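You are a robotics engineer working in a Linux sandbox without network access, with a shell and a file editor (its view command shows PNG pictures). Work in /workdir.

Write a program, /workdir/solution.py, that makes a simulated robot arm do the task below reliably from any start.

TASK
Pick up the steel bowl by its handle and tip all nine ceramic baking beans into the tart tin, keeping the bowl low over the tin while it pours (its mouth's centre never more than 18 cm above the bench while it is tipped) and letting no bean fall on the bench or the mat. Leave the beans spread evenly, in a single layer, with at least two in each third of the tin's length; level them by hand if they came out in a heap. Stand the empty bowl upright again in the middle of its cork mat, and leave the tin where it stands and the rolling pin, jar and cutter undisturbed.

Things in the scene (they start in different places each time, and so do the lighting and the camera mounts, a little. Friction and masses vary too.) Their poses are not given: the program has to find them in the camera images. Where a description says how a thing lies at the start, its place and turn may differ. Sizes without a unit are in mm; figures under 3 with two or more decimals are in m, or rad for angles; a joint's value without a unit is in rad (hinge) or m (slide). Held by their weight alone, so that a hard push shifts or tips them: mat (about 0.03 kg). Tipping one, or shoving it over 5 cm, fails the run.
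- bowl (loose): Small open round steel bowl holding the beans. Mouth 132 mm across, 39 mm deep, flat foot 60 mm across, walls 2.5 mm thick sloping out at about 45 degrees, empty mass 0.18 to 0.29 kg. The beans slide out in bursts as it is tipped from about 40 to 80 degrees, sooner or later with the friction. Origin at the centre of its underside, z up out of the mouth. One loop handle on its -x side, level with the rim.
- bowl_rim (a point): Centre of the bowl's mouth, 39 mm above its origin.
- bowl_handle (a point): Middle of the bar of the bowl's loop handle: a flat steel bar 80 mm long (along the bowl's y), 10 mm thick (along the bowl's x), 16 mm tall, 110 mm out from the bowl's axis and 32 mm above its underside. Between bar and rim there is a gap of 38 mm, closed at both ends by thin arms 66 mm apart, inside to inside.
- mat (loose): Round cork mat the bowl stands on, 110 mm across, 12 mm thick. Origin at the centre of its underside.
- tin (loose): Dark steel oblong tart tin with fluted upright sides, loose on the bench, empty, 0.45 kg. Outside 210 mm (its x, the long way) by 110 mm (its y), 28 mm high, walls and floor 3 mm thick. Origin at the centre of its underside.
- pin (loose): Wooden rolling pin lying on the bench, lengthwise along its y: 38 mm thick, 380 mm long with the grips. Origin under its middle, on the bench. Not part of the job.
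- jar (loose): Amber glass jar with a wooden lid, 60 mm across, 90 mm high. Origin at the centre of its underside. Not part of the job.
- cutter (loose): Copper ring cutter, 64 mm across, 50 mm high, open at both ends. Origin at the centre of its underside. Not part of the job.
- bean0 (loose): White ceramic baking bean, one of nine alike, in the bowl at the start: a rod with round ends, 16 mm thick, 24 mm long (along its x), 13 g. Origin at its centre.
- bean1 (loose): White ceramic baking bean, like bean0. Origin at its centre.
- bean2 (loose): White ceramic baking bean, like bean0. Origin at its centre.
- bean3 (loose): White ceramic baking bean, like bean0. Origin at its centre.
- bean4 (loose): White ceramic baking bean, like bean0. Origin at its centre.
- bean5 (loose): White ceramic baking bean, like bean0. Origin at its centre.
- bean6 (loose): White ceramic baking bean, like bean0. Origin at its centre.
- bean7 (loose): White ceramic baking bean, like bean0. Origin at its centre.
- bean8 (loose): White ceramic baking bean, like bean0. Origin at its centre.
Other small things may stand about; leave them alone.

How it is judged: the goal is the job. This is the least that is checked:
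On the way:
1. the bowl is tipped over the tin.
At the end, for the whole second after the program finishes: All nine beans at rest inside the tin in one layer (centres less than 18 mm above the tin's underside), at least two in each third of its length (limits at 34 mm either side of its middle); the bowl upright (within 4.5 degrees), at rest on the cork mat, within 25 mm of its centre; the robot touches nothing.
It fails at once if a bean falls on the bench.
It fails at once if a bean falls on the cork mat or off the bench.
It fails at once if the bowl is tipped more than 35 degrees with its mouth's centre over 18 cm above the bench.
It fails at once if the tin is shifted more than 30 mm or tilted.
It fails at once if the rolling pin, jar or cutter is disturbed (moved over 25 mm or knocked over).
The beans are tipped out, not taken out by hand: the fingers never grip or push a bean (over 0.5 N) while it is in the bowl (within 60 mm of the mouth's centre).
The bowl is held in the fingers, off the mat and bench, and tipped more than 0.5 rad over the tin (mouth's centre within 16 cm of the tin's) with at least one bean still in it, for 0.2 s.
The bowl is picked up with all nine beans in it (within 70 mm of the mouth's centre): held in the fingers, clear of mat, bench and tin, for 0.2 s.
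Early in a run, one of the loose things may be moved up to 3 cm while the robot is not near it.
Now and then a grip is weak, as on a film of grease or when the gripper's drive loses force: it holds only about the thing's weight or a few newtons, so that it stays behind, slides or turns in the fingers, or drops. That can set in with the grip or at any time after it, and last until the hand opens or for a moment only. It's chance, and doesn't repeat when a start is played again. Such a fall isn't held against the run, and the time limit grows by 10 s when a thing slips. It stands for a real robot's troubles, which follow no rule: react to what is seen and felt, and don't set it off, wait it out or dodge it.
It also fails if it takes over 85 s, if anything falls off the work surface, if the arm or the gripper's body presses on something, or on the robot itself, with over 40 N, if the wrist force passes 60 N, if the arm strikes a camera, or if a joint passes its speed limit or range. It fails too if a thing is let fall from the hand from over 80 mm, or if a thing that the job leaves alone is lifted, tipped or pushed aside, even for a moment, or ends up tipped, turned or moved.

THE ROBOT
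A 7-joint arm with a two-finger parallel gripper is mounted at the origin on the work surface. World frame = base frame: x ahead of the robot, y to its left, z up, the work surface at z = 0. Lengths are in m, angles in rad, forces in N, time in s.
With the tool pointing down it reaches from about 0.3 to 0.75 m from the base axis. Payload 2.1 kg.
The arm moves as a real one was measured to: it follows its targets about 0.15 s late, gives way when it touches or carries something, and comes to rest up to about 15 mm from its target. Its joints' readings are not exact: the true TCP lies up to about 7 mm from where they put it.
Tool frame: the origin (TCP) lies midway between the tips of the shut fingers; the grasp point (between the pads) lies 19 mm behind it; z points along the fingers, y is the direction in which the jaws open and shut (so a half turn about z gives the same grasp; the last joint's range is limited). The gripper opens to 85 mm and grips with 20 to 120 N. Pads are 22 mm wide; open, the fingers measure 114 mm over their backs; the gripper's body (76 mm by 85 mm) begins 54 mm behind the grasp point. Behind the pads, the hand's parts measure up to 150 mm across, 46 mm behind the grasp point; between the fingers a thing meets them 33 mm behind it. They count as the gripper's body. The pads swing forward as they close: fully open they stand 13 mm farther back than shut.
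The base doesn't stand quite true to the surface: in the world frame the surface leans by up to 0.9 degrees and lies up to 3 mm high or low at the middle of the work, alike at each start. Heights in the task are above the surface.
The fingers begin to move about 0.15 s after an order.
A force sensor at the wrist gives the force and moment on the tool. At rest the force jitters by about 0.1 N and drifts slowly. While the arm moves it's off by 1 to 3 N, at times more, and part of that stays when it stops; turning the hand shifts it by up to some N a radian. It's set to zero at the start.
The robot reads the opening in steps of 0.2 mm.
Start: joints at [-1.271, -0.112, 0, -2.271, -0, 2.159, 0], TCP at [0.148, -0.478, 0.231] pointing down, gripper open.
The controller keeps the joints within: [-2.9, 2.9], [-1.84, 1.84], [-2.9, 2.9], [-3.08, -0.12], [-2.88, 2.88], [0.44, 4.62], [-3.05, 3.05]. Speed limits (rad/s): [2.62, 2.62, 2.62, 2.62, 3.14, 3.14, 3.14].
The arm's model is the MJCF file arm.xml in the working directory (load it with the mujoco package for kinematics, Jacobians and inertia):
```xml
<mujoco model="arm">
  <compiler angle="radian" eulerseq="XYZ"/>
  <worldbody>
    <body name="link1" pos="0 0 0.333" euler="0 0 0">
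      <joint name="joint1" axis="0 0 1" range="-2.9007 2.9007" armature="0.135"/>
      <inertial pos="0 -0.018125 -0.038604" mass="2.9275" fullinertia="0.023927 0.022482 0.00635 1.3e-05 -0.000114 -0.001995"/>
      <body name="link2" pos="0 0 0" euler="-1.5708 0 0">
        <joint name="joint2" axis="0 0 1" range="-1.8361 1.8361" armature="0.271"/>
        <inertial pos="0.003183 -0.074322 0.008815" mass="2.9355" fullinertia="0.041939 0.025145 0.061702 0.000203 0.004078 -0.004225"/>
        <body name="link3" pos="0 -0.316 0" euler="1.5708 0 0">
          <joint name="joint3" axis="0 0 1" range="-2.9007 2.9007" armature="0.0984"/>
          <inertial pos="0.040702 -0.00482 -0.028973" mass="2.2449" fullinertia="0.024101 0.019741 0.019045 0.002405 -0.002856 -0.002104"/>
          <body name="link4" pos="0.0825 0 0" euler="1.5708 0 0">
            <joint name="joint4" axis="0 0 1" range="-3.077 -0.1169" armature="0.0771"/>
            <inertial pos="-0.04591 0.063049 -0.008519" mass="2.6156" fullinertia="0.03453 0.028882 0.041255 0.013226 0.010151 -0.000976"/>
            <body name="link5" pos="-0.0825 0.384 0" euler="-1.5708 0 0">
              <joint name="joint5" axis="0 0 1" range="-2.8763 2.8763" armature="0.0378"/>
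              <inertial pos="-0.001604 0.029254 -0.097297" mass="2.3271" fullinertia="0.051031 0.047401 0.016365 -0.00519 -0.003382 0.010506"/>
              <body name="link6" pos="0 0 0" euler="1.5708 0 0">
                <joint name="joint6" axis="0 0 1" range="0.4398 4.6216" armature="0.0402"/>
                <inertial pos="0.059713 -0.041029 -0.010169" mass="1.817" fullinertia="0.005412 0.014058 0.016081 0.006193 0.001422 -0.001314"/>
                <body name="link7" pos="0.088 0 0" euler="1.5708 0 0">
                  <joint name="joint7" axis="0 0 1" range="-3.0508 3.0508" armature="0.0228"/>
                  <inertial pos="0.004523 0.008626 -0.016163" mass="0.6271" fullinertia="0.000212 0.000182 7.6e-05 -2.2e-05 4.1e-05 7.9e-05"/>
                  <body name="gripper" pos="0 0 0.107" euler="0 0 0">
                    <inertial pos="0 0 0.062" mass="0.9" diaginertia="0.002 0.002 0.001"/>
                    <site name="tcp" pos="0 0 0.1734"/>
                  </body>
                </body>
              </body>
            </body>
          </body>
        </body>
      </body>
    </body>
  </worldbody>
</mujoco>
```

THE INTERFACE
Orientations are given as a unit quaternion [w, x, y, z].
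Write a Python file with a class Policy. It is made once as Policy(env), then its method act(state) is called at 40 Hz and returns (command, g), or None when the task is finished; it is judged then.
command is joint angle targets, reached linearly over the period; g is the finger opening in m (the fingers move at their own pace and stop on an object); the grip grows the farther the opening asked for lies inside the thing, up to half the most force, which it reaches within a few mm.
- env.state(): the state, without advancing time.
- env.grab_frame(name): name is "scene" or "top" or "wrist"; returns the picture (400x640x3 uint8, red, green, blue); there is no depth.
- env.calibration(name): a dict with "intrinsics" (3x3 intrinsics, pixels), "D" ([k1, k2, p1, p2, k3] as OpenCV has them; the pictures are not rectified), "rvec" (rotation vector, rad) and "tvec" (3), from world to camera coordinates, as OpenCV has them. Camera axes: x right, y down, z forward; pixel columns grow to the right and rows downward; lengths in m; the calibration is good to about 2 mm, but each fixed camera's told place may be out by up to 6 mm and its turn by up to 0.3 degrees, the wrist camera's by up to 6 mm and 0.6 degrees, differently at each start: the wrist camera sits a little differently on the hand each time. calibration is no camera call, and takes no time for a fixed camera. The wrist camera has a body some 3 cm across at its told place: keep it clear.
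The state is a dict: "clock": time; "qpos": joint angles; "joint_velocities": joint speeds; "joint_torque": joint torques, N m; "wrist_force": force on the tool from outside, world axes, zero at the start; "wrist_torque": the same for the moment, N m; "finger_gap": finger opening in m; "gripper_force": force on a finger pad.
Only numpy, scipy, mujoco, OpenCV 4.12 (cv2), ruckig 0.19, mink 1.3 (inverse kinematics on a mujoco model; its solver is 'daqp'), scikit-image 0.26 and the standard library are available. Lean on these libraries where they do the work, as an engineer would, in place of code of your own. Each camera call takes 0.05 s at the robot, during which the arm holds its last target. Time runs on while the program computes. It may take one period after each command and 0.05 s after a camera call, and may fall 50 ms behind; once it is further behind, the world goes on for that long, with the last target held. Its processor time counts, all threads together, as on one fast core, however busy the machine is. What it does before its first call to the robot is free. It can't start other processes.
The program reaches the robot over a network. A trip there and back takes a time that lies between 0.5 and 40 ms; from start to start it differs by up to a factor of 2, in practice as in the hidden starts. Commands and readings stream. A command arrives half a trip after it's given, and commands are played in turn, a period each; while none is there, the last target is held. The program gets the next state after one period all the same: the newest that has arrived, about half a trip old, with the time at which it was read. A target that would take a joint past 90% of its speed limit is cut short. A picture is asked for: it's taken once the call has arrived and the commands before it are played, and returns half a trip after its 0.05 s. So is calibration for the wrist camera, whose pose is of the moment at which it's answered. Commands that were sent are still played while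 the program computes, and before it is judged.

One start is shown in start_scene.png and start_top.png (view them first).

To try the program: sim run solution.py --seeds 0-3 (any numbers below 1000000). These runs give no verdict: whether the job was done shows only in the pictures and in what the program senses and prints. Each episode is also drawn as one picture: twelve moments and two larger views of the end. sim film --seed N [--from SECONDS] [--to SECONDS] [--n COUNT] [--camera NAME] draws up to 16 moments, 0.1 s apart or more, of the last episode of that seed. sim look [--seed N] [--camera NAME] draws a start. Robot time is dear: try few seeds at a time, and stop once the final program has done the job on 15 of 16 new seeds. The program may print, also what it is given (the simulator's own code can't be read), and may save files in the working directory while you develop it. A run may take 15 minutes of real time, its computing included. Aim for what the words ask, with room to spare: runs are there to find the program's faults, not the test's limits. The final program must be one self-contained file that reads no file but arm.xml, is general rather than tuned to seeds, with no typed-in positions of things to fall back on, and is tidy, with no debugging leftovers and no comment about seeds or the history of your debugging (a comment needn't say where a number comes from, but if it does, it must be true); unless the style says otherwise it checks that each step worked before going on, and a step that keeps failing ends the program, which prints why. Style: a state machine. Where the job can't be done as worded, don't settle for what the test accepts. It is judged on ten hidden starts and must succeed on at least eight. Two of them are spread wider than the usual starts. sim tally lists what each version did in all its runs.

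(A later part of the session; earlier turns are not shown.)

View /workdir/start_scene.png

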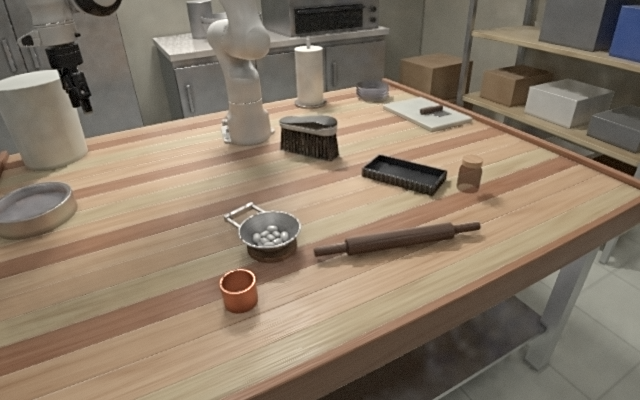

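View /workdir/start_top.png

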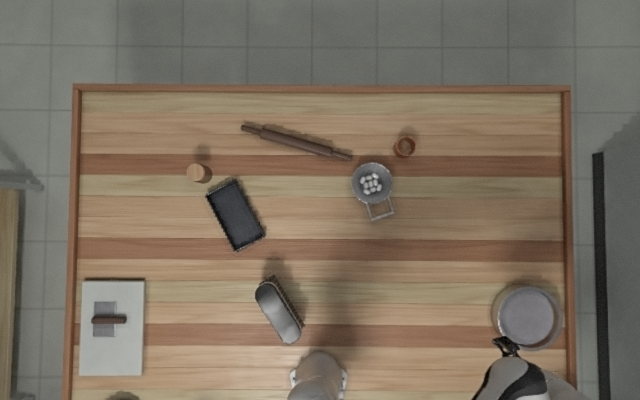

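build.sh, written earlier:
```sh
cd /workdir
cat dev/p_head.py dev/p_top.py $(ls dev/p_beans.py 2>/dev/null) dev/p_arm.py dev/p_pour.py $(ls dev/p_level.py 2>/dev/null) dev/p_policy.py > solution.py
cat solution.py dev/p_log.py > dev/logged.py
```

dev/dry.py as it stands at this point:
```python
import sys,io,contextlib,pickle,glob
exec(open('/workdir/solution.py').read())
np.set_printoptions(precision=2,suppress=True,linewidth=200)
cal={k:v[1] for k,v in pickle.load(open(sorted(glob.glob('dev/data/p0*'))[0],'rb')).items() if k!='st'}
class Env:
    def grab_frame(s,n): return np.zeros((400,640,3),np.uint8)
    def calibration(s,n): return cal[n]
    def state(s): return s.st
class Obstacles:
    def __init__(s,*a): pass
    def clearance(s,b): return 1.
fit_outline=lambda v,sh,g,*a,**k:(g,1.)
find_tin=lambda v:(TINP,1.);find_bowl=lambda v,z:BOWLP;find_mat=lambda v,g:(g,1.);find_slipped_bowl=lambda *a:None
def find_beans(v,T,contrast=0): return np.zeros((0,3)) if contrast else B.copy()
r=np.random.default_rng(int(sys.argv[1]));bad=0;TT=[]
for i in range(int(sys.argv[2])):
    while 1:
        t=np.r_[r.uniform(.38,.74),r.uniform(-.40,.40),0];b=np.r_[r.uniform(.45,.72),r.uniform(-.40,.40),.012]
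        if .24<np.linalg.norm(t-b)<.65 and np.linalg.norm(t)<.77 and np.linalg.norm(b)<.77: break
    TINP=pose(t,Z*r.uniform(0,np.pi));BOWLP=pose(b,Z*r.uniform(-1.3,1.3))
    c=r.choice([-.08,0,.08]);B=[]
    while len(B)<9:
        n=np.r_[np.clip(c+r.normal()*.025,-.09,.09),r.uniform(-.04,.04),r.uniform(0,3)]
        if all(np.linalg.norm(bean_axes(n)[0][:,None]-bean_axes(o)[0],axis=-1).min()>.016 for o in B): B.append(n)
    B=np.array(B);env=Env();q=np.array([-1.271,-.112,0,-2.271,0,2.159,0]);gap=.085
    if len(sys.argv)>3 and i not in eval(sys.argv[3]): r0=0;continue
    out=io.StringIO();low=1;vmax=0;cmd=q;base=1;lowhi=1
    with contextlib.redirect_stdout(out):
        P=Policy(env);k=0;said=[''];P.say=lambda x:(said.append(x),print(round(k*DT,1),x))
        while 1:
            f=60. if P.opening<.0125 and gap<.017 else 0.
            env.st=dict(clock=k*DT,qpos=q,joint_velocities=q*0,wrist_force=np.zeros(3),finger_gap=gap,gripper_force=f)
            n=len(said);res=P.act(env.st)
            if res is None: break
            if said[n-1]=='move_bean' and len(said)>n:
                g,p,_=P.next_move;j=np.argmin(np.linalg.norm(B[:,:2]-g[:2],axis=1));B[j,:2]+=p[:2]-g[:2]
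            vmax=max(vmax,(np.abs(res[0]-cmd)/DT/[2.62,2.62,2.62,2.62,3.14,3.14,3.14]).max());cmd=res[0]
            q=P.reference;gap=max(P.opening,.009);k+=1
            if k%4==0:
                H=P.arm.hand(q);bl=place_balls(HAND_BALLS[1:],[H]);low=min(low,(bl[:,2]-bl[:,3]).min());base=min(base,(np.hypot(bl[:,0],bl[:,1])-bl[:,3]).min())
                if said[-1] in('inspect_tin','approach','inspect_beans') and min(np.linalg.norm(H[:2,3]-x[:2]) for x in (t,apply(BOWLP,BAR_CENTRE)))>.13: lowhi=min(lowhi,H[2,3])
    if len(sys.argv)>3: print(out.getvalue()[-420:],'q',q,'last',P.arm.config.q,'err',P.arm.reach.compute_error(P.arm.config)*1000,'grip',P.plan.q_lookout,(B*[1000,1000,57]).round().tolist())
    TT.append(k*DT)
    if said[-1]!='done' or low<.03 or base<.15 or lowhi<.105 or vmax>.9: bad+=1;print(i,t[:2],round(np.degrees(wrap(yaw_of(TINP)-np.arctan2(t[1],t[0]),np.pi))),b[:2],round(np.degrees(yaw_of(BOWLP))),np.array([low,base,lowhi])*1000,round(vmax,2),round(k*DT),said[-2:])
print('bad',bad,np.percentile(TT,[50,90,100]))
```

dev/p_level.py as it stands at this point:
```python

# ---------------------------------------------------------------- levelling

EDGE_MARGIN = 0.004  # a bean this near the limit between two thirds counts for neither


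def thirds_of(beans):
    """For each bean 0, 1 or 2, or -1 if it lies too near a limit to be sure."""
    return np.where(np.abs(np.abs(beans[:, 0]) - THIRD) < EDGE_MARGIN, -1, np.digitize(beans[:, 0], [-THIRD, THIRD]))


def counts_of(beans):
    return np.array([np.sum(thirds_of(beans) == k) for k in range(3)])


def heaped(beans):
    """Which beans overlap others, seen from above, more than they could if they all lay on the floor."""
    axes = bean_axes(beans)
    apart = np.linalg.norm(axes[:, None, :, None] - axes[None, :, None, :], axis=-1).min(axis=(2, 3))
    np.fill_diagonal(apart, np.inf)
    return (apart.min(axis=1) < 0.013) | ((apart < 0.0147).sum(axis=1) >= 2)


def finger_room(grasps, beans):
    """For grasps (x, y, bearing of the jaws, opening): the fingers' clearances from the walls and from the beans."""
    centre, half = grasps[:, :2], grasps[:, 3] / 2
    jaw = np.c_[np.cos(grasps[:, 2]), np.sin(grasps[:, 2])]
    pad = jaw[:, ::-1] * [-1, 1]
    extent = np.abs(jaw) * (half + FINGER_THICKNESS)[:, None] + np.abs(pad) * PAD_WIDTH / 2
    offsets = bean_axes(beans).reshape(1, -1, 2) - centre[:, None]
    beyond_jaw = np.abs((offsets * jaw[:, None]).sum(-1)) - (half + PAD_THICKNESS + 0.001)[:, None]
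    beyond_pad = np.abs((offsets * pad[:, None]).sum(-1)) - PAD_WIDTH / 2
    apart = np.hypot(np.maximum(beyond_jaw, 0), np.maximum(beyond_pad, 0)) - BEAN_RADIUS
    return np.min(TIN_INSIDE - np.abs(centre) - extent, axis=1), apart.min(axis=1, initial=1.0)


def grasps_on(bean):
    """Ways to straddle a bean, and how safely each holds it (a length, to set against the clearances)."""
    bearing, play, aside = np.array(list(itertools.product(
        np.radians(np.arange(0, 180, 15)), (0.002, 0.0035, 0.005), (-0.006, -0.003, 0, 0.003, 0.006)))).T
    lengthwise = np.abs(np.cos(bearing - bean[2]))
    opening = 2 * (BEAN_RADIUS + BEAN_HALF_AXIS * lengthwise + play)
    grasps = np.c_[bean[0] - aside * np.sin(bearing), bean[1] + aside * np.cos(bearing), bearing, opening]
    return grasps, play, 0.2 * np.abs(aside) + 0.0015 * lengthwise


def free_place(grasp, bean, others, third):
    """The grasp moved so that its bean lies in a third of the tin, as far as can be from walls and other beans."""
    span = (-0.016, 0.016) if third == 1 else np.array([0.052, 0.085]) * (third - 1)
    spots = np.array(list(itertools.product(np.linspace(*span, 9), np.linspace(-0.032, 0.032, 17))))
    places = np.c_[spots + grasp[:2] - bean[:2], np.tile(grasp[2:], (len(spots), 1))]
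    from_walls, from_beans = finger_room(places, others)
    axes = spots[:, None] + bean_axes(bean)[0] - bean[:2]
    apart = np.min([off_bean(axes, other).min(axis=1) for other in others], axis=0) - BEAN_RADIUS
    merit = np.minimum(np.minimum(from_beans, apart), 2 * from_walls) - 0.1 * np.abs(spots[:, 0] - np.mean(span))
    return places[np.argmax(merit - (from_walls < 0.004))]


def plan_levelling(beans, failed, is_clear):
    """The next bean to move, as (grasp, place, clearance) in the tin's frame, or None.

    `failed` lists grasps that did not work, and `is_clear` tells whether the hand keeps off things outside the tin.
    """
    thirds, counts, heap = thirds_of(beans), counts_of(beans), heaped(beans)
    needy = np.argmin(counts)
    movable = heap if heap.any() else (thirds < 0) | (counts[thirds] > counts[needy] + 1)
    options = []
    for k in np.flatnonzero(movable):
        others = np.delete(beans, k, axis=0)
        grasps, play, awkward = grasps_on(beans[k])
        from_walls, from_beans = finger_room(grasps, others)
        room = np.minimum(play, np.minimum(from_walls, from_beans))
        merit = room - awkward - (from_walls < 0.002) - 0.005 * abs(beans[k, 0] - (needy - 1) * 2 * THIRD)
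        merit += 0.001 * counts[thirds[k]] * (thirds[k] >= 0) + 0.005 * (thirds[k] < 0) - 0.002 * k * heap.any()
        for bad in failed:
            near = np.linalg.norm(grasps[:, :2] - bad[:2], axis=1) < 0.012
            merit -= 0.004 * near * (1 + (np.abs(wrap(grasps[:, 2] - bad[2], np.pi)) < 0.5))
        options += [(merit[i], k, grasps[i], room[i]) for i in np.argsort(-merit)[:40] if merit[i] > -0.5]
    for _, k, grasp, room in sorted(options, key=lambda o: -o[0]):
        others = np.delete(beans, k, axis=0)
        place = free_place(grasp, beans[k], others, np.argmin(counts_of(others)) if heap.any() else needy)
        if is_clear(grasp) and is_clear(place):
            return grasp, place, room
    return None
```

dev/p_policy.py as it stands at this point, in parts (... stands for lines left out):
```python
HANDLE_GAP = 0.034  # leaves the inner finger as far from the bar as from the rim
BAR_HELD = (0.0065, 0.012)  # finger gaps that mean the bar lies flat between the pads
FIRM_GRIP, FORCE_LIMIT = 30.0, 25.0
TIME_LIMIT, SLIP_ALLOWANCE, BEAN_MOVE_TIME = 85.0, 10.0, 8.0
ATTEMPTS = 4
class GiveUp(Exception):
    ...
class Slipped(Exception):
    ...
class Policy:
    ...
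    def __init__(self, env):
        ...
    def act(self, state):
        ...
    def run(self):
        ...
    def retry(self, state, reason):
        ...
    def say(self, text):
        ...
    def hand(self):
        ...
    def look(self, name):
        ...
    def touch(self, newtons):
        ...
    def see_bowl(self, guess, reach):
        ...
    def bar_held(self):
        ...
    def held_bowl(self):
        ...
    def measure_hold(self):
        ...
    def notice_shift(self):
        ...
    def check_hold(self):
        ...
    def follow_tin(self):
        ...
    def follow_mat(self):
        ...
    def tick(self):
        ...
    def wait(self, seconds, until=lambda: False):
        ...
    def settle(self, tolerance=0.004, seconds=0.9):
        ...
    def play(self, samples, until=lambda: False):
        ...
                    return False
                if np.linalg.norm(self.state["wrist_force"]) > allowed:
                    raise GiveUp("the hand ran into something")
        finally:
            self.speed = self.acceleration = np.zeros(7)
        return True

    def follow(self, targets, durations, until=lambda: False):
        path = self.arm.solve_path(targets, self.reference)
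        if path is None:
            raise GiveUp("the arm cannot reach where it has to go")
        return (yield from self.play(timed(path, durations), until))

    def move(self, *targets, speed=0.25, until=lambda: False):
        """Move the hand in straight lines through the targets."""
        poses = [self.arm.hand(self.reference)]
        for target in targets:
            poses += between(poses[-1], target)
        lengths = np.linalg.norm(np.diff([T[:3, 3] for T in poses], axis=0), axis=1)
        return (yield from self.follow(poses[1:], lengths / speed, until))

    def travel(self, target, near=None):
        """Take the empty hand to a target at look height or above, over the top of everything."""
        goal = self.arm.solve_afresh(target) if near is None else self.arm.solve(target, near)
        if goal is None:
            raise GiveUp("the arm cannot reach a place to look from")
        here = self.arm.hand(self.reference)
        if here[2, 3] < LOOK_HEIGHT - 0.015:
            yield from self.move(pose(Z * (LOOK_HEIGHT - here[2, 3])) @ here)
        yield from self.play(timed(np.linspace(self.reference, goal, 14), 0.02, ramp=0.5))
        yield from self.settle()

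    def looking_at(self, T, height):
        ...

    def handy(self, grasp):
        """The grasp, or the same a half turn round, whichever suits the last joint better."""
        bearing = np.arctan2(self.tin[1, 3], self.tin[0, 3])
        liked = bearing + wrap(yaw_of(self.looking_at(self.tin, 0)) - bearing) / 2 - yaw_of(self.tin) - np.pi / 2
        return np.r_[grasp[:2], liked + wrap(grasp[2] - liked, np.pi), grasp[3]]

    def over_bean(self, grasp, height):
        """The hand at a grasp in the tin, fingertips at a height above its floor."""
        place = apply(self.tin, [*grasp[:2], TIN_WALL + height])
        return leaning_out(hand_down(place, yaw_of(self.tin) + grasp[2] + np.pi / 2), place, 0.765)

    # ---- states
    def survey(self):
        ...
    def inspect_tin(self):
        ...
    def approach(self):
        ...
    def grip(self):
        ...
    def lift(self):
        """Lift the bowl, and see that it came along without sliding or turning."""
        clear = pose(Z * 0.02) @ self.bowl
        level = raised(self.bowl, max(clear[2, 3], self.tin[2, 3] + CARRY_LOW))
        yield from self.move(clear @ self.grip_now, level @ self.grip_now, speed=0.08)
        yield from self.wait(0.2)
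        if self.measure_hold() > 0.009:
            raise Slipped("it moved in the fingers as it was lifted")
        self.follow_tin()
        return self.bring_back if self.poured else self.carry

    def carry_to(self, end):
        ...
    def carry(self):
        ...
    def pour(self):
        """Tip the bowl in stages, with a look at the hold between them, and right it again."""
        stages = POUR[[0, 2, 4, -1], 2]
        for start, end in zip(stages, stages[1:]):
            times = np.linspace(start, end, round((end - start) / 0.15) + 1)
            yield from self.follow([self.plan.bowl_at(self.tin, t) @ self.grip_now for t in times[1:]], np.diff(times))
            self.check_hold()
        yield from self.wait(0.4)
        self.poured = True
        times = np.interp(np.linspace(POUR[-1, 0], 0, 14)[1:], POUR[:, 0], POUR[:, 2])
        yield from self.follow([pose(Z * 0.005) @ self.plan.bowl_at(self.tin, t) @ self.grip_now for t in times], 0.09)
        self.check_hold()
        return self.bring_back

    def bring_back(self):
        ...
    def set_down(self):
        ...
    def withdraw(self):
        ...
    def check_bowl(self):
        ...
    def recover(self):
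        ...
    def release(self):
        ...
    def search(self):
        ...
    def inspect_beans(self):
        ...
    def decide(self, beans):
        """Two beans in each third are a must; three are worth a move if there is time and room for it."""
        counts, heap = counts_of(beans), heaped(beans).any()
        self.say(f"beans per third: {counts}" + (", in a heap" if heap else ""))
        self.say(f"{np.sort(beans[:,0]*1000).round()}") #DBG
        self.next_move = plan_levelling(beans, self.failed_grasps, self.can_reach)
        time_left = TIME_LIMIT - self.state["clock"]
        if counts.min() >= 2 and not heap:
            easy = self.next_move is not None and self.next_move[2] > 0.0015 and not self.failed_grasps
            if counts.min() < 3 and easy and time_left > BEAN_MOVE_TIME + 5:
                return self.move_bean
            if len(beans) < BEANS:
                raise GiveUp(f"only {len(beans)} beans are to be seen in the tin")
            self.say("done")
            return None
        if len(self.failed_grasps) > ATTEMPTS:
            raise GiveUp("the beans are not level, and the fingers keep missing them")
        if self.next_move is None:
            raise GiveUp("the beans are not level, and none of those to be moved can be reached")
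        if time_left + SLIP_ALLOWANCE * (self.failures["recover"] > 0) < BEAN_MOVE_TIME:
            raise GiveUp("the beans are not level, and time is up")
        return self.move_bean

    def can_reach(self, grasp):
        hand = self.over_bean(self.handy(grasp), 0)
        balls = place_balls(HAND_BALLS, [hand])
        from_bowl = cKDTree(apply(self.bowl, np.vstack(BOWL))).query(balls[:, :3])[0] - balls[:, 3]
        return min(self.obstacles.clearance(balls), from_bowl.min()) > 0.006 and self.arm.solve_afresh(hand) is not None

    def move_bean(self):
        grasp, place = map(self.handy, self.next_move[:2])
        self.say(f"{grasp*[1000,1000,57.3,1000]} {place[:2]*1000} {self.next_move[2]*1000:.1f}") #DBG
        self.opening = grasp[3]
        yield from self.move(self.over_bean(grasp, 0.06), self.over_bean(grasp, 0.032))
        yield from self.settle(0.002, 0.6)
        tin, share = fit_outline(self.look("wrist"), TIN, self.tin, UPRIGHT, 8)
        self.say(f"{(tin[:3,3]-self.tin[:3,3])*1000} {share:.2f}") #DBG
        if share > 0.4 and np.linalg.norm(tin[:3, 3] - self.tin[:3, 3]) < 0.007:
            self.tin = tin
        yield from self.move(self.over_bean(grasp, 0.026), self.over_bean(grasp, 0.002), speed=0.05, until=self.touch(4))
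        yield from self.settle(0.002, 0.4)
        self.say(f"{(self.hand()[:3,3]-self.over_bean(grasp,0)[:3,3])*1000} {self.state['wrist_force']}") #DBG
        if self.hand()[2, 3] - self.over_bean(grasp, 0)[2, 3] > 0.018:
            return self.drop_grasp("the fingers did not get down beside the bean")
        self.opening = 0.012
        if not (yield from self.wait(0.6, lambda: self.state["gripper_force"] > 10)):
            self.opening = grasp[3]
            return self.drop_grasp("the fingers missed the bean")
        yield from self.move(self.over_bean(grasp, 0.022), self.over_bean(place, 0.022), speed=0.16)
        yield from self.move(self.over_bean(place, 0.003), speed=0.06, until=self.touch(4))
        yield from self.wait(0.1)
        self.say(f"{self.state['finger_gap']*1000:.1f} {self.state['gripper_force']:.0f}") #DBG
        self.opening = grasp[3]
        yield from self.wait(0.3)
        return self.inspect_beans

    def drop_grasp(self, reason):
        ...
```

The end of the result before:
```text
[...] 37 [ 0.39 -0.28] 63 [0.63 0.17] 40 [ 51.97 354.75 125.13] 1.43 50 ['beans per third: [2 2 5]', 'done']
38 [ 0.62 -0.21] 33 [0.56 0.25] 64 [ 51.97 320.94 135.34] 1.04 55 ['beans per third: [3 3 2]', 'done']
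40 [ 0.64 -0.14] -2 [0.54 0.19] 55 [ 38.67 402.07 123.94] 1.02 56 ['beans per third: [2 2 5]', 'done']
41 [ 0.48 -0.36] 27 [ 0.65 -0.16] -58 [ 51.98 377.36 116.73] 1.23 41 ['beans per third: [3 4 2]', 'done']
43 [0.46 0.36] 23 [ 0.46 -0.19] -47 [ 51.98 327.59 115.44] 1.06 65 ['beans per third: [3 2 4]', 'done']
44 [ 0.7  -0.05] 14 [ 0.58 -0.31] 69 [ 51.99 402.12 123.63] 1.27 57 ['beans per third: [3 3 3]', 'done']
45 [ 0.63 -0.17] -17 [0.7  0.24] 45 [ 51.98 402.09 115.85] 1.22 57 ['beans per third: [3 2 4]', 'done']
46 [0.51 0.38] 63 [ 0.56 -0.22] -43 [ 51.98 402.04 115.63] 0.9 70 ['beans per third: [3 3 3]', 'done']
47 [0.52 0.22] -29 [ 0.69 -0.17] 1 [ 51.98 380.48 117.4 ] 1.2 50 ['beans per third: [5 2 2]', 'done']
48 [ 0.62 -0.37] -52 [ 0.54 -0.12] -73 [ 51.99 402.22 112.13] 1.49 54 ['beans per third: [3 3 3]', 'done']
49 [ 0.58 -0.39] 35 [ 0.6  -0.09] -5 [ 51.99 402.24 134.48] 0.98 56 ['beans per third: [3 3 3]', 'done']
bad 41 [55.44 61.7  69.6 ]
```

```bash
cd /workdir; sed -i 's/ or vmax>.9//' dev/dry.py; python dev/dry.py 2 50 "[19,30]"; python dev/dry.py 3 50 "[0]"
```

```text
0.0 survey
0.0 inspect_tin
2.0 approach
4.3 grip
5.7 lift
7.0 carry
10.4 pour
20.1 giving up: the arm cannot reach where it has to go
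 q [-1.09  1.21  1.26 -1.9   1.94  2.74 -2.02] last [-0.32  1.56  1.8  -0.8   1.53  4.26 -2.13] err [ 13.97  -6.37   6.97 -19.87 -20.01  -0.29] grip [ 0.75  0.39 -0.   -1.9  -0.    2.28  0.47] [[-60.0, 33.0, 106.0], [-80.0, -30.0, 95.0], [-53.0, -27.0, 49.0], [-90.0, 9.0, 74.0], [-36.0, 17.0, 52.0], [-69.0, -12.0, 149.0], [-55.0, 2.0, 149.0], [-83.0, 40.0, 74.0], [-22.0, -31.0, 103.0]]
19 [0.7  0.03] 35 [0.45 0.31] -74 [ 73.99 402.11 126.71] 0.45 20 ['pour', 'giving up: the arm cannot reach where it has to go']
ean
57.2 inspect_beans
58.4 beans per third: [3 2 4], in a heap
58.4 move_bean
62.9 inspect_beans
64.1 beans per third: [3 2 4], in a heap
64.1 move_bean
68.7 inspect_beans
70.0 beans per third: [3 2 4], in a heap
70.0 move_bean
75.0 inspect_beans
76.8 beans per third: [3 2 4], in a heap
76.8 move_bean
81.9 inspect_beans
83.7 beans per third: [3 2 4], in a heap
83.7 giving up: the beans are not level, and time is up
 q [-0.38  0.52  0.1  -1.68 -0.06  2.2  -1.16] last [-0.4   0.86  0.   -1.43 -0.    2.3   0.79] err [ 0.03 -0.03 -0.01 -0.   -0.   -0.  ] grip [ 0.63  0.4  -0.   -1.88 -0.    2.28 -0.15] [[90.0, -38.0, 123.0], [-12.0, 16.0, 141.0], [77.0, 34.0, 168.0], [90.0, 12.0, 148.0], [-64.0, 32.0, 142.0], [-64.0, 0.0, 68.0], [90.0, -13.0, 150.0], [-56.0, -4.0, 67.0], [21.0, -5.0, 53.0]]
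30 [ 0.61 -0.24] -17 [0.56 0.27] -45 [ 51.96 402.11 125.24] 1.01 84 ['beans per third: [3 2 4], in a heap', 'giving up: the beans are not level, and time is up']
bad 2 [51.85 77.29 83.65]
ean
54.0 inspect_beans
55.3 beans per third: [3 3 3], in a heap
55.3 move_bean
59.9 inspect_beans
61.2 beans per third: [3 3 3], in a heap
61.2 move_bean
65.7 inspect_beans
67.0 beans per third: [3 3 3], in a heap
67.0 move_bean
71.6 inspect_beans
72.9 beans per third: [3 3 3], in a heap
72.9 move_bean
77.5 inspect_beans
78.8 beans per third: [3 3 3], in a heap
78.8 giving up: the beans are not level, and time is up
 q [-0.57  0.05  0.02 -2.38 -0.    2.44  0.73] last [-0.4   0.38 -0.   -2.32 -0.    2.7   1.66] err [-0. -0.  0. -0.  0.  0.] grip [-0.33  0.21  0.13 -2.22  0.68  2.28  1.05] [[68.0, -12.0, 19.0], [-64.0, 0.0, 74.0], [-5.0, -40.0, 166.0], [-71.0, 18.0, 37.0], [52.0, -16.0, 117.0], [68.0, 8.0, 149.0], [-62.0, -24.0, 31.0], [19.0, -24.0, 146.0], [18.0, 37.0, 107.0]]
0 [ 0.41 -0.21] 44 [0.67 0.07] -10 [ 51.97 326.84 118.32] 0.89 79 ['beans per third: [3 3 3], in a heap', 'giving up: the beans are not level, and time is up']
bad 1 [78.78 78.78 78.78]
```

```bash
cd /workdir; sed -i 's/B\[j,:2\]+=p\[:2\]-g\[:2\]/B[j,:2]+=p[:2]-g[:2];len(sys.argv)>3 and print(j,g*[1e3,1e3,57,1e3],p[:2]*1e3,_,B[j,:2]*1e3,file=sys.stderr)/' dev/dry.py; python dev/dry.py 2 50 "[30]" 2>&1 | head -12;python dev/dry.py 3 50 "[0]" 2>&1 | head -8
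```

```text
7 [ 57.73 -27.76 149.23  21.07] [-53.12   1.2 ] 0.002 [-56.13  -4.  ]
4 [ 31.2  -34.94   0.    32.33] [-64.38  35.  ] 0.005 [-64.37  32.  ]
1 [66.04 -5.43 59.69 21.18] [-12.  16.] 0.0007539973288739898 [-12.  16.]
5 [ 46.86   9.21 134.3   29.19] [-66.38 -17.88] 0.005 [-68.5 -20. ]
5 [-71.5  -25.2  149.23  21.18] [-67.38 -25.2 ] 0.002 [-64.38 -20.  ]
5 [-67.38 -25.2  149.23  24.18] [-67.38  -5.2 ] 0.0010171518251426669 [-64.38   0.  ]
5 [-69.57   3.    59.69  30.91] [-69.57   3.  ] -0.004388849399251334 [-64.37   0.  ]
5 [-69.57   3.    59.69  30.91] [-69.57   3.  ] -0.004388849399251358 [-64.38   0.  ]
ean
57.2 inspect_beans
58.4 beans per third: [3 2 4], in a heap
58.4 move_bean
5 [-25.75 -15.14  59.69  23.04] [65.9  9.5] 0.00337608696432206 [68.5  8. ]
4 [-41.72  12.61  59.69  30.31] [ 52. -16.] 0.005 [ 52. -16.]
1 [ 6.42 -1.56 14.92 30.12] [-63.6  -2.9] 0.0024612352095009504 [-64.38   0.  ]
0 [ -5.8   18.77 134.3   29.44] [ 68.5 -12. ] 0.0047942757691522425 [ 68.5 -12. ]
0 [ 68.5  -12.   134.3   23.44] [ 68.5 -12. ] -0.005875447814813599 [ 68.5 -12. ]
0 [ 68.5  -12.   134.3   23.44] [ 68.5 -12. ] -0.005875447814813599 [ 68.5 -12. ]
0 [ 68.5  -12.   134.3   23.44] [ 68.5 -12. ] -0.005875447814813599 [ 68.5 -12. ]
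0 [ 68.5  -12.   134.3   23.44] [ 68.5 -12. ] -0.005875447814813599 [ 68.5 -12. ]
```

```bash
cd /workdir; python - <<'E'
s=open('dev/p_level.py').read()
a=s.index('def grasps_on');b=s.index('def plan_levelling')
s=s[:a]+'''def width_across(bean, bearing):
    return 2 * (BEAN_RADIUS + BEAN_HALF_AXIS * np.abs(np.cos(bearing - bean[2])))


def grasps_on(bean, bearings):
    """Ways to straddle a bean, with the play each leaves and its awkwardness (a length, to set against the play)."""
    bearing, play, aside = np.array(list(itertools.product(
        bearings, (0.002, 0.0035, 0.005), (-0.006, -0.003, 0, 0.003, 0.006)))).T
    width = width_across(bean, bearing)
    grasps = np.c_[bean[0] - aside * np.sin(bearing), bean[1] + aside * np.cos(bearing), bearing, width + 2 * play]
    return grasps, play, 0.2 * np.abs(aside) + 0.2 * (width - 2 * BEAN_RADIUS)


def free_place(grasp, bean, others, third, bearings):
    """The grasp moved, and perhaps turned, so that its bean lies in a third, far from the walls and the other beans."""
    span = (-0.016, 0.016) if third == 1 else np.array([0.052, 0.085]) * (third - 1)
    spots = np.array(list(itertools.product(np.linspace(*span, 9), np.linspace(-0.034, 0.034, 17))))
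    options = []
    for bearing in bearings[np.abs(bearings - grasp[2]) < 1.6]:
        turn = pose(rotvec=Z * (bearing - grasp[2]))[:2, :2]
        opening = width_across(bean, grasp[2]) + 0.005
        places = np.c_[spots + turn @ (grasp[:2] - bean[:2]), np.tile([bearing, opening], (len(spots), 1))]
        from_walls, from_beans = finger_room(places, others)
        axes = spots[:, None] + (bean_axes(bean)[0] - bean[:2]) @ turn.T
        apart = np.min([off_bean(axes, other).min(axis=1) for other in others], axis=0) - BEAN_RADIUS
        merit = (np.min([apart, from_beans + 0.004, 2 * from_walls], axis=0) - (from_walls < 0.004)
                 - 0.1 * np.abs(spots[:, 0] - np.mean(span)) - 0.003 * abs(bearing - grasp[2]))
        options.append((merit.max(), places[merit.argmax()]))
    return max(options, key=lambda o: o[0])[1]


'''+s[b:]
s=s.replace('''def plan_levelling(beans, failed, is_clear):
    """The next bean to move, as (grasp, place, clearance) in the tin's frame, or None.

    `failed` lists grasps that did not work, and `is_clear` tells whether the hand keeps off things outside the tin.
    """
''','''def plan_levelling(beans, handy, failed, can_reach):
    """The next bean to move, as (grasp, place, clearance) in the tin's frame, or None.

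    The jaws stay within a quarter turn of the bearing `handy`. `failed` lists grasps that did not work.
    """
    bearings = handy + wrap(np.radians(np.arange(0, 180, 15)) - handy, np.pi)
''').replace("grasps_on(beans[k])","grasps_on(beans[k], bearings)")
s=s.replace('''        others = np.delete(beans, k, axis=0)
        place = free_place(grasp, beans[k], others, np.argmin(counts_of(others)) if heap.any() else needy)
        if is_clear(grasp) and is_clear(place):
            return grasp, place, room
''','''        if can_reach(grasp):
            others = np.delete(beans, k, axis=0)
            place = free_place(grasp, beans[k], others, np.argmin(counts_of(others)), bearings)
            if can_reach(place):
                return grasp, place, room
''')
open('dev/p_level.py','w').write(s)

s=open('dev/p_policy.py').read()
a=s.index("    def handy");b=s.index("    def over_bean")
s=s[:a]+'''    def handy_bearing(self):
        """A bearing of the jaws in the tin's frame, between where the hand looks from and the last joint's middle."""
        bearing = np.arctan2(self.tin[1, 3], self.tin[0, 3])
        return bearing + wrap(yaw_of(self.looking_at(self.tin, 0)) - bearing) / 2 - yaw_of(self.tin) - np.pi / 2

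'''+s[b:]
s=s.replace("plan_levelling(beans, self.failed","plan_levelling(beans, self.handy_bearing(), self.failed").replace("self.handy(grasp)","grasp").replace("grasp, place = map(self.handy, self.next_move[:2])","grasp, place, _ = self.next_move")
s=s.replace("self.over_bean(grasp, 0.022), self.over_bean(place, 0.022), speed=0.16","self.over_bean(grasp, 0.029), self.over_bean(place, 0.029), speed=0.16")
s=s.replace('''        self.opening = grasp[3]
        yield from self.wait(0.3)
''','''        self.opening = max(place[3], self.state["finger_gap"] + 0.007)
        yield from self.wait(0.3)
''')
s=s.replace('''            easy = self.next_move is not None and self.next_move[2] > 0.0015 and not self.failed_grasps
''','''            room_needed = 0.0015 if counts.max() < 5 else -0.001
            easy = self.next_move is not None and self.next_move[2] > room_needed and len(self.failed_grasps) < 2
''')
a=s.index("        stages = POUR");b=s.index("        return self.bring_back",a)
s=s[:a]+'''        times = np.arange(0, POUR[-1, 2] + 0.01, 0.1)
        bowls = [self.plan.bowl_at(self.tin, t) for t in times]
        path = self.joint_path([T @ self.grip_now for T in bowls[1:]])
        stages = np.searchsorted(times, POUR[[0, 2, 4, -1], 2] - 0.01)
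        for start, end in zip(stages, stages[1:]):
            yield from self.play(timed(path[start:end + 1], 0.1))
            self.check_hold()
        yield from self.wait(0.4)
        self.poured = True
        tipped = np.diff([tilt_of(T) for T in bowls])
        shifted = np.linalg.norm(np.diff([T[:3, 3] for T in bowls], axis=0), axis=1)
        yield from self.play(timed(path[::-1], np.maximum(tipped / 1.1, shifted / 0.2)[::-1]))
        self.check_hold()
'''+s[b:]
a=s.index("    def follow(");b=s.index("    def move(")
s=s[:a]+'''    def joint_path(self, targets):
        path = self.arm.solve_path(targets, self.reference)
        if path is None:
            raise GiveUp("the arm cannot reach where it has to go")
        return path

'''+s[b:]
s=s.replace("yield from self.follow(poses[1:], lengths / speed, until)","yield from self.play(timed(self.joint_path(poses[1:]), lengths / speed), until)")
s=s.replace('''        yield from self.play(timed(np.linspace(self.reference, goal, 14), 0.02, ramp=0.5))
''','''        path = np.linspace(self.reference, goal, 14)
        for q in path[1:-1]:
            hand = self.arm.hand(q)
            dip = LOOK_HEIGHT - 0.01 - hand[2, 3]
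            if dip > 0 and (lifted := self.arm.solve(pose(Z * dip) @ hand, q)) is not None:
                q[:] = lifted
        yield from self.play(timed(path, 0.02, ramp=0.5))
''')
open('dev/p_policy.py','w').write(s)
s=open('dev/dry.py').read()
s=s.replace("B[j,:2]+=p[:2]-g[:2];","B[j,:2]=p[:2]+pose(rotvec=Z*(p[2]-g[2]))[:2,:2]@(B[j,:2]-g[:2]);B[j,2]+=p[2]-g[2];")
s=s.replace("    TT.append","    CN[said[-2][17:24].strip('[]').replace(' ','')]+=1\n    TT.append").replace("bad=0;","bad=0;CN=Counter();").replace("print('bad',bad,","print('bad',bad,Counter(''.join(sorted(k)) for k in CN.elements()),")
open('dev/dry.py','w').write(s)
E
sh dev/build.sh; for i in 1 2 3 4; do OMP_NUM_THREADS=1 python dev/dry.py $i 50 > /tmp/dry$i.txt 2>&1 & done; wait; cat /tmp/dry?.txt
```

```text
bad 0 Counter({'234': 14, '333': 14, '225': 11, '233': 6, '224': 5}) [54.35 58.97 70.83]
bad 0 Counter({'333': 15, '234': 14, '225': 11, '233': 8, '224': 2}) [54.3  63.2  71.62]
<string>:117: RuntimeWarning: invalid value encountered in cast
bad 0 Counter({'333': 19, '225': 11, '234': 11, '224': 5, '233': 3, '223': 1}) [56.15 61.29 73.03]
bad 0 Counter({'333': 16, '234': 16, '225': 11, '233': 3, '224': 3, '223': 1}) [57.43 63.44 75.08]
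```

```bash
cd /workdir && sh dev/build.sh; wc -l solution.py; sed -n 1,420p solution.py
```

```bash
cd /workdir && sed -n 421,900p solution.py
```

```bash
cd /workdir && sed -n '901,$p' solution.py; sim tally
```

```text
1129 solution.py
"""Pour the baking beans from the bowl into the tart tin, level them, and put the bowl back."""

import itertools
from collections import Counter, deque

import cv2
import mink
import mujoco
import numpy as np
import ruckig
from scipy.interpolate import PchipInterpolator
from scipy.ndimage import gaussian_filter1d
from scipy.optimize import least_squares
from scipy.spatial import cKDTree
from scipy.spatial.transform import Rotation, Slerp

cv2.setNumThreads(1)

# ---------------------------------------------------------------- geometry

DT = 0.025
X, Y, Z = np.eye(3)

BOWL_RADIUS, BOWL_FOOT, BOWL_DEPTH = 0.066, 0.030, 0.039
BAR_CENTRE, BAR_SIZE = np.array([-0.110, 0.0, 0.032]), np.array([0.010, 0.080, 0.016])
MAT_RADIUS, MAT_HEIGHT = 0.055, 0.012
TIN_SIZE, TIN_WALL = np.array([0.210, 0.110, 0.028]), 0.003
TIN_INSIDE = TIN_SIZE[:2] / 2 - TIN_WALL
THIRD = 0.034
BEANS, BEAN_RADIUS, BEAN_HALF_AXIS = 9, 0.008, 0.004
OPEN, PAD_WIDTH, PAD_THICKNESS, FINGER_THICKNESS, PAD_SWING = 0.085, 0.022, 0.0065, 0.0145, 0.013


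def pose(position=(0, 0, 0), rotvec=(0, 0, 0)):
    T = np.eye(4)
    T[:3, :3] = cv2.Rodrigues(np.asarray(rotvec, float))[0]
    T[:3, 3] = position
    return T


def apply(T, points):
    return np.asarray(points) @ T[:3, :3].T + T[:3, 3]


def yaw_of(T):
    return np.arctan2(T[1, 0], T[0, 0])


def tilt_of(T):
    return np.arccos(np.clip(T[2, 2], -1, 1))


def wrap(angle, period=2 * np.pi):
    return (angle + period / 2) % period - period / 2


def hand_down(position, yaw):
    return pose(position, Z * yaw) @ pose(rotvec=X * np.pi)


def leaning_out(hand, pivot, beyond):
    """The hand's pose, leant towards the base about the pivot if that lies beyond a radius, to keep it in reach."""
    radius = np.linalg.norm(pivot[:2])
    lean = max(0.0, radius - beyond) / 0.28
    return pose(pivot + Z * 0.016 * lean, np.cross(pivot, Z) / radius * lean) @ pose(-pivot) @ hand


def box(centre, size):
    return centre + np.array(list(itertools.product((-0.5, 0.5), repeat=3))) * size


def ring(radius, z, count=24):
    a = np.arange(count) * 2 * np.pi / count
    return np.c_[radius * np.cos(a), radius * np.sin(a), np.full(count, z)]


# Shapes are lists of convex parts, each given by its corners. Of the bowl only the faces that look up are given:
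# its sides mirror the bench and do not stand out.
BOWL = [np.vstack([ring(BOWL_RADIUS + 0.0008, 0.0403, 20), ring(BOWL_RADIUS - 0.0004, 0.0415, 20)]),
        box(BAR_CENTRE + Z * BAR_SIZE[2] / 2, [0.0094, BAR_SIZE[1], 0.0005]),
        *(box([-0.082, side * 0.036, 0.0366], [0.052, 0.006, 0.001]) for side in (-1, 1))]
TIN = [box(Z * TIN_SIZE[2] / 2, TIN_SIZE + [0.002, 0.002, 0])]
MAT_TOP = [ring(MAT_RADIUS, MAT_HEIGHT)]
OPEN_PADS = [box([0, side * (OPEN + PAD_THICKNESS) / 2, -PAD_SWING - 0.005], [PAD_WIDTH, PAD_THICKNESS, 0.010])
             for side in (-1, 1)]


def fingers(gap):
    """The fingers and their links, generously, in the tool frame."""
    half, back = gap / 2, PAD_SWING * (gap / OPEN) ** 2
    tip = [(half - 0.001, 0.001), (half + 0.008, 0.001), (half + 0.017, -0.012), (half + 0.017, -0.05), (half, -0.05)]
    link = [(half - 0.002, -0.040), (half + 0.036, -0.045), (0.070, -0.10), (0, -0.10)]
    return [np.array([(x, side * y, z - back) for y, z in outline for x in (-width, width)])
            for outline, width in ((tip, 0.012), (link, 0.013)) for side in (-1, 1)] + [box(-Z * 0.085, [0.05, 0.07, 0.02])]


# ---------------------------------------------------------------- vision

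# What a fit may change: 0 to 2 are shifts along the world's axes, 3 to 5 turns about them.
FLAT, UPRIGHT, FREE = [0, 1, 5], [0, 1, 2, 5], [0, 1, 2, 3, 4, 5]
BETWEEN_PADS = [0, 2, 4]  # with the tool frame for the world


class View:
    """A picture and the camera that took it; `camera` maps camera to world coordinates."""

    def __init__(self, image, calibration, camera=None):
        self.image = image.astype(np.float32)
        self.K, self.k1 = calibration["intrinsics"], calibration["D"][0]
        self.camera = camera_pose(calibration) if camera is None else camera
        # Wood is red rather than blue; steel and the hand are neither.
        self.redness = self.image[..., 0] - self.image[..., 2]
        self.hidden = np.zeros(image.shape[:2], np.float32)

    def hide(self, shape, T):
        for part in shape:
            cv2.fillConvexPoly(self.hidden, cv2.convexHull(self.project(apply(T, part)).astype(np.int32)), 1.0)
        self.hidden = cv2.dilate(self.hidden, np.ones((7, 7)))

    def shows(self, pixels):
        inside = np.all((pixels > 4) & (pixels < np.array(self.hidden.shape[::-1]) - 5), axis=-1)
        return inside & (lookup(self.hidden, pixels.reshape(-1, *pixels.shape[-2:])).reshape(inside.shape) == 0)

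    def project(self, points):
        local = (points - self.camera[:3, 3]) @ self.camera[:3, :3]
        n = local[..., :2] / local[..., 2:]
        n = n * (1 + self.k1 * (n * n).sum(-1, keepdims=True))
        return n * self.K.diagonal()[:2] + self.K[:2, 2]

    def sample(self, points):
        return lookup(self.image, self.project(points))


def camera_pose(calibration):
    return np.linalg.inv(pose(calibration["tvec"], calibration["rvec"]))


def lookup(image, pixels):
    return cv2.remap(image, pixels.astype(np.float32), None, cv2.INTER_LINEAR, borderMode=cv2.BORDER_REPLICATE)


def silhouette(view, shape, T, spacing=3.0):
    """Points of the shape (in its own frame) that lie on its outline, and the outward normals in the picture."""
    corners = [view.project(apply(T, part)).astype(np.float32) for part in shape]
    hulls = [cv2.convexHull(c, returnPoints=False).ravel() for c in corners]
    points, normals = [], []
    for k, (part, pixels, hull) in enumerate(zip(shape, corners, hulls)):
        others = [c[h] for j, (c, h) in enumerate(zip(corners, hulls)) if j != k]
        for a, b in zip(hull, np.roll(hull, -1)):
            along = pixels[b] - pixels[a]
            length = np.linalg.norm(along)
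            count = min(max(1, int(length / spacing)), 100)
            for t in (np.arange(count) + 0.5) / count:
                if all(cv2.pointPolygonTest(o, (pixels[a] + t * along).tolist(), True) < -2 for o in others):
                    points.append(part[a] + t * (part[b] - part[a]))
                    normals.append([along[1] / length, -along[0] / length])
    return np.array(points), np.array(normals)


def fit_outline(view, shape, guess, free, reach, feature=None, contrast=12.0):
    """Fit a shape's outline to the edges of a feature that is low inside it and high outside.

    `reach` is how many pixels the guess may be out. Returns the pose, and the share of the visible outline that was
    found where the pose puts it.
    """
    feature = view.redness if feature is None else feature
    scale = np.array([0.001] * 3 + [0.01] * 3)[free]

    def moved(T, values):
        step = np.zeros(6)
        step[free] = values
        return pose(T[:3, 3] + step[:3], step[3:]) @ pose(-T[:3, 3]) @ T

    points, normals = silhouette(view, shape, guess)
    pixels = view.project(apply(guess, points))
    shifts = np.array(list(itertools.product(np.arange(-reach, reach + 1, 2), repeat=2)))
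    tried = pixels + shifts[:, None]
    rise = lookup(feature, tried + 2.5 * normals) - lookup(feature, tried - 2.5 * normals)
    shift = shifts[(np.clip(rise, -3 * contrast, 3 * contrast) * view.shows(tried)).sum(1).argmax()]

    T, share = guess, 0.0
    for span in (7, 4, 3):
        pixels = view.project(apply(T, points)) + shift
        offsets = np.arange(-span, span + 0.1, 0.25)
        line = pixels[:, None] + offsets[:, None] * normals[:, None]
        rise = lookup(feature, line + 1.5 * normals[:, None]) - lookup(feature, line - 1.5 * normals[:, None])
        visible = view.shows(pixels)
        seen = visible & (rise.max(1) > contrast)
        if seen.sum() < 12:
            return guess, 0.0
        peak = np.maximum(rise - 0.8 * rise.max(1, keepdims=True), 0)[seen]
        edge = pixels[seen] + (peak @ offsets / peak.sum(1))[:, None] * normals[seen]

        def misfit(values):
            off = ((view.project(apply(moved(T, values), points[seen])) - edge) * normals[seen]).sum(1)
            return np.r_[off, 0.4 * values / scale]  # what the edges leave open stays as it was

        result = least_squares(misfit, np.zeros(len(free)), loss="soft_l1", max_nfev=12, x_scale=scale)
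        T, shift = moved(T, result.x), 0
        share = np.sum(np.abs(result.fun[:-len(free)]) < 2) / visible.sum()
        points, normals = silhouette(view, shape, T)
    return T, share


CELL = 0.004
GRID = np.dstack(np.meshgrid(np.arange(0.12, 0.90, CELL), np.arange(-0.56, 0.56, CELL), indexing="ij"))
WORK_AREA = (np.linalg.norm(GRID, axis=2) > 0.28) & (GRID[..., 0] < 0.86)


def grid_at(z):
    return np.dstack([GRID, np.full(GRID.shape[:2], z)])


def steel_map(view, z):
    """On the grid at height z: 1 where the picture is grey, 0 where it is wood, a half where it shows nothing."""
    pixels = view.project(grid_at(z))
    picture, shown = lookup(view.image, pixels), view.shows(pixels)
    warmth = (picture[..., 0] - picture[..., 2]) / (picture[..., 0] + picture[..., 2] + 10)
    return np.where(shown, np.clip(2 - 2.5 * warmth / np.median(warmth[shown]), 0, 1), 0.5).astype(np.float32)


def outside_box(points, half_size):
    return np.max(np.abs(points[..., :2]) - half_size, axis=-1)


def best_match(feature, distance, size, turn, step, band=0.02):
    """The pose on the grid, within `turn` degrees, at which the feature is high just inside an outline and low outside."""
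    k = np.arange(-round(size / CELL), round(size / CELL) + 1) * CELL
    offsets = np.dstack(np.meshgrid(k, k, indexing="ij"))
    found = []
    for yaw in np.radians(np.arange(0, turn, step)):
        d = distance(offsets @ pose(rotvec=Z * yaw)[:2, :2])
        inner, outer = (d < 0) & (d > -band), (d > CELL) & (d < band)
        score = cv2.filter2D(feature, -1, (inner / inner.sum() - outer / outer.sum()).astype(np.float32))
        score[~WORK_AREA] = 0
        cell = np.unravel_index(score.argmax(), score.shape)
        found.append((score[cell], pose([*GRID[cell], 0], Z * yaw)))
    return max(found, key=lambda f: f[0])[1]


def find_tin(view):
    guess = best_match(steel_map(view, TIN_SIZE[2]), lambda p: outside_box(p, TIN_SIZE[:2] / 2), 0.145, 180, 9)
    return fit_outline(view, TIN, guess, FLAT, 4)


def refit_tin(view, guess):
    """The tin from the side, where its walls take on the bench's colour but stay dark."""
    return fit_outline(view, TIN, guess, FLAT, 18, np.log(view.image[..., 0] + 15), 0.2)


def find_bowl(view, z):
    """The pose of the bowl, taken to stand upright at height z, good to about a centimetre."""
    def distance(p):
        loop = np.abs(outside_box(p - [-0.05, 0], [0.06, 0.036])) - 0.005
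        return np.minimum(np.linalg.norm(p, axis=-1) - BOWL_RADIUS, loop)

    return pose(Z * z) @ best_match(steel_map(view, z + BOWL_DEPTH), distance, 0.14, 360, 5)


class Obstacles:
    """Everything on the bench but the tin and the bowl, as upright columns."""

    PIN_HALF, PIN_HEIGHT, OTHER_HEIGHT = np.array([0.019, 0.19]), 0.038, 0.095

    def __init__(self, view, tin, bowl):
        plan = np.log(cv2.GaussianBlur(view.sample(grid_at(0.045)), (0, 0), 0.8) + 3)
        cells = grid_at(0)
        near_bowl = apply(np.linalg.inv(bowl), cells)
        known = ((outside_box(apply(np.linalg.inv(tin), cells), TIN_SIZE[:2] / 2) < 0.03)
                 | (np.linalg.norm(near_bowl[..., :2], axis=2) < BOWL_RADIUS + 0.02)
                 | (outside_box(near_bowl - [-0.08, 0, 0], [0.035, 0.04]) < 0.022))
        # The planks run along y, so a change of hue along y is the edge of a thing; shadows keep the hue.
        hue = plan[..., 0] - plan[..., 1]
        edges = np.pad(np.abs(hue[:, 4:] - hue[:, :-4]) > 0.037, ((0, 0), (2, 2)))
        dark = np.where(known, 0, np.clip(np.median(plan[..., 1], axis=1, keepdims=True) - plan[..., 1], 0, 0.6))
        pin = best_match(dark.astype(np.float32), lambda p: outside_box(p, self.PIN_HALF * [0.8, 1]), 0.215, 180, 4)
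        off_pin = outside_box(apply(np.linalg.inv(pin), cells), self.PIN_HALF)
        height = np.where(off_pin < 0, self.PIN_HEIGHT, self.OTHER_HEIGHT * (edges & ~known & (off_pin > 0.02)))
        height = cv2.dilate(height, np.ones((3, 3)))[::3, ::3]
        self.places, self.heights = GRID[::3, ::3][height > 0], height[height > 0]

    def clearance(self, balls):
        """The least distance from any of the balls (x, y, z, radius) to a column."""
        least = np.inf
        for height in np.unique(self.heights):
            across = cKDTree(self.places[self.heights == height]).query(balls[:, :2])[0]
            least = min(least, np.min(np.hypot(across, np.maximum(balls[:, 2] - height, 0)) - balls[:, 3]))
        return least


def bean_axes(beans):
    """Points along the axes of beans given as (x, y, yaw): shape (beans, 5, 2)."""
    beans = np.reshape(beans, (-1, 3))
    heading = np.c_[np.cos(beans[:, 2]), np.sin(beans[:, 2])]
    return beans[:, None, :2] + np.linspace(-BEAN_HALF_AXIS, BEAN_HALF_AXIS, 5)[:, None] * heading[:, None]


def off_bean(points, bean):
    """Distance from a bean's outline, negative inside."""
    heading = np.array([np.cos(bean[2]), np.sin(bean[2])])
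    offset = points - bean[:2]
    along = np.clip(offset @ heading, -BEAN_HALF_AXIS, BEAN_HALF_AXIS)
    return np.linalg.norm(offset - along[..., None] * heading, axis=-1) - BEAN_RADIUS


def find_beans(view, tin, contrast=35.0):
    """The beans in the tin as (x, y, yaw) in its frame, the most plainly seen first."""
    step = 0.001
    places = np.dstack(np.meshgrid(*(np.arange(-h - 0.004, h + 0.0045, step) for h in TIN_INSIDE), indexing="ij"))
    picture = view.sample(apply(tin, np.dstack([places, np.full(places.shape[:2], TIN_WALL + BEAN_RADIUS)])))
    light = np.minimum(picture[..., 1], np.percentile(picture[..., 1], 97))
    offsets = np.dstack(np.meshgrid(*[np.arange(-16, 17) * step] * 2, indexing="ij"))
    yaws = np.radians(np.arange(0, 180, 15))
    scores = []
    for yaw in yaws:
        d = off_bean(offsets, np.array([0, 0, yaw]))
        inner, outer = d < -0.001, (d > 0.0003) & (d < 0.0025)
        scores.append(cv2.filter2D(light, -1, (inner / inner.sum() - outer / outer.sum()).astype(np.float32)))
    scores = np.array(scores) * (outside_box(places, TIN_INSIDE) < -0.005)
    least = max(0.38 * scores.max(), contrast)
    beans = []
    while scores.max() > least and len(beans) <= BEANS:
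        k, i, j = np.unravel_index(scores.argmax(), scores.shape)
        beans.append(np.r_[places[i, j], yaws[k]])
        scores[:, off_bean(places, beans[-1]) < 0.003] = 0
    return np.reshape(beans, (-1, 3))


def find_mat(view, guess):
    """The bare mat, known by the colour at the place where the bowl stood on it."""
    hue = np.log(cv2.GaussianBlur(view.image, (0, 0), 0.7) + 3)
    hue -= hue.mean(axis=2, keepdims=True)
    cork = np.median(lookup(hue, view.project(apply(guess, ring(0.015, MAT_HEIGHT)))[None])[0], axis=0)
    return fit_outline(view, MAT_TOP, guess, [0, 1], 16, np.minimum(np.linalg.norm(hue - cork, axis=2), 0.1), 0.015)


def find_slipped_bowl(view, expected):
    """Roughly where the bowl lies in the hand if it has left the expected pose, else None; all in the tool frame.

    Anything may lie behind a tipped bowl, so edges of any colour count. Between the pads it can only slide and turn.
    """
    points, normals = silhouette(view, BOWL, expected, spacing=6.0)
    picture = np.log(cv2.GaussianBlur(view.image, (0, 0), 1.0) + 20)
    pivot = apply(expected, BAR_CENTRE)
    offsets = apply(expected, points) - pivot

    def best(turns, slides_x, slides_z):
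        slides = np.array(list(itertools.product(slides_x, [0], slides_z)))
        turned = np.array([apply(pose(pivot, Y * turn), offsets) for turn in turns])
        pixels = view.project(turned[:, None] + slides[:, None]).reshape(-1, len(points), 2)
        step = np.abs(lookup(picture, pixels + 2 * normals) - lookup(picture, pixels - 2 * normals)).max(axis=2)
        shown = view.shows(pixels)
        scores = (np.minimum(step, 0.25) * shown).sum(axis=1) / (shown.sum(axis=1) + 20)
        turn, slide = np.unravel_index(scores.argmax(), (len(turns), len(slides)))
        return scores.max(), turns[turn], *slides[slide, [0, 2]]

    around = np.linspace(-1, 1, 5)
    staying = best(0.03 * around, 0.0015 * around, 0.002 * around)[0]
    if staying > 0.165:
        return None
    _, turn, x, z = best(np.arange(-1.1, 1.11, 0.1), np.arange(-0.015, 0.016, 0.002), np.arange(-0.004, 0.017, 0.005))
    score, turn, x, z = best(turn + 0.06 * around, x + 0.0015 * around, z + 0.003 * around)
    return pose(pivot + [x, 0, z], Y * turn) @ pose(-pivot) @ expected if score > 1.2 * staying else None


# ---------------------------------------------------------------- the arm

JOINT_LOW = np.array([-2.7, -1.6, -2.7, -2.95, -2.7, 0.9, -2.85])
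JOINT_HIGH = np.array([2.7, 1.6, 2.7, -0.5, 2.7, 4.4, 2.85])
JOINT_SPEED = np.array([1.1, 1.1, 1.1, 1.2, 1.5, 1.5, 1.8])

# The hand and wrist as balls in the tool frame, and the bowl in its own: x, y, z, radius.
HAND_BALLS = np.array([[0, 0, -0.025, 0.030], [0, 0.042, -0.075, 0.028], [0, -0.042, -0.075, 0.028],
                       [0, 0, -0.115, 0.048], [-0.068, -0.005, -0.142, 0.030], [0, 0, -0.190, 0.060],
                       [0, 0, -0.280, 0.075]])
BOWL_BALLS = np.vstack([np.c_[ring(0.052, 0.036, 10), np.full(10, 0.016)],
                        np.c_[ring(0.025, 0.015, 5), np.full(5, 0.016)]])


def place_balls(balls, poses):
    return np.vstack([np.c_[apply(T, balls[:, :3]), balls[:, 3]] for T in poses])


def between(start, end, step=0.02, turn=0.12):
    """Poses on the straight way from one pose (left out) to another."""
    turns = Rotation.from_matrix([start[:3, :3], end[:3, :3]])
    shift = end[:3, 3] - start[:3, 3]
    count = int(max(np.linalg.norm(shift) / step, (turns[0].inv() * turns[1]).magnitude() / turn)) + 1
    shares = np.arange(1, count + 1) / count
    return [pose(start[:3, 3] + s * shift, r) for s, r in zip(shares, Slerp([0, 1], turns)(shares).as_rotvec())]


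class Arm:
    """Kinematics, and the servo that makes the soft, sticky joints follow a reference."""

    LAG = (4, 9)  # least and most periods by which the readings trail the commands
    JOINT_STIFFNESS, FLANGE_STIFFNESS = np.diag([40, 30, 50, 25, 35, 25, 10]), np.diag([750] * 3 + [15] * 3)
    JOINT_DAMPING, FLANGE_DAMPING = np.diag([4, 6, 5, 5, 3, 2, 1]), np.diag([37] * 3 + [2] * 3)
    FRICTION = np.array([0.82, 0.95, 0.58, 0.76, 0.58, 0.72, 0.31])

    def __init__(self):
        self.model = mujoco.MjModel.from_xml_path("arm.xml")
        self.model.jnt_range[:] = np.c_[JOINT_LOW, JOINT_HIGH]
        self.config = mink.Configuration(self.model)
        self.reach = mink.FrameTask("tcp", "site", position_cost=1.0, orientation_cost=0.4, lm_damping=0.05)
        self.posture = mink.PostureTask(self.model, cost=0.004)
        self.limits = [mink.ConfigurationLimit(self.model)]
        self.references = deque(maxlen=self.LAG[1] + 1)
        self.trim = np.zeros(7)

    def hand(self, q):
        self.config.update(q)
        return self.config.get_transform_frame_to_world("tcp", "site").as_matrix()

    def solve(self, target, q, tolerance=3e-4):
        """Joint angles near q that put the hand at the target, or None if it stays more than 4 mm short."""
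        self.config.update(q)
        self.reach.set_target(mink.SE3.from_matrix(target))
        for _ in range(25):
            self.posture.set_target(self.config.q)
```

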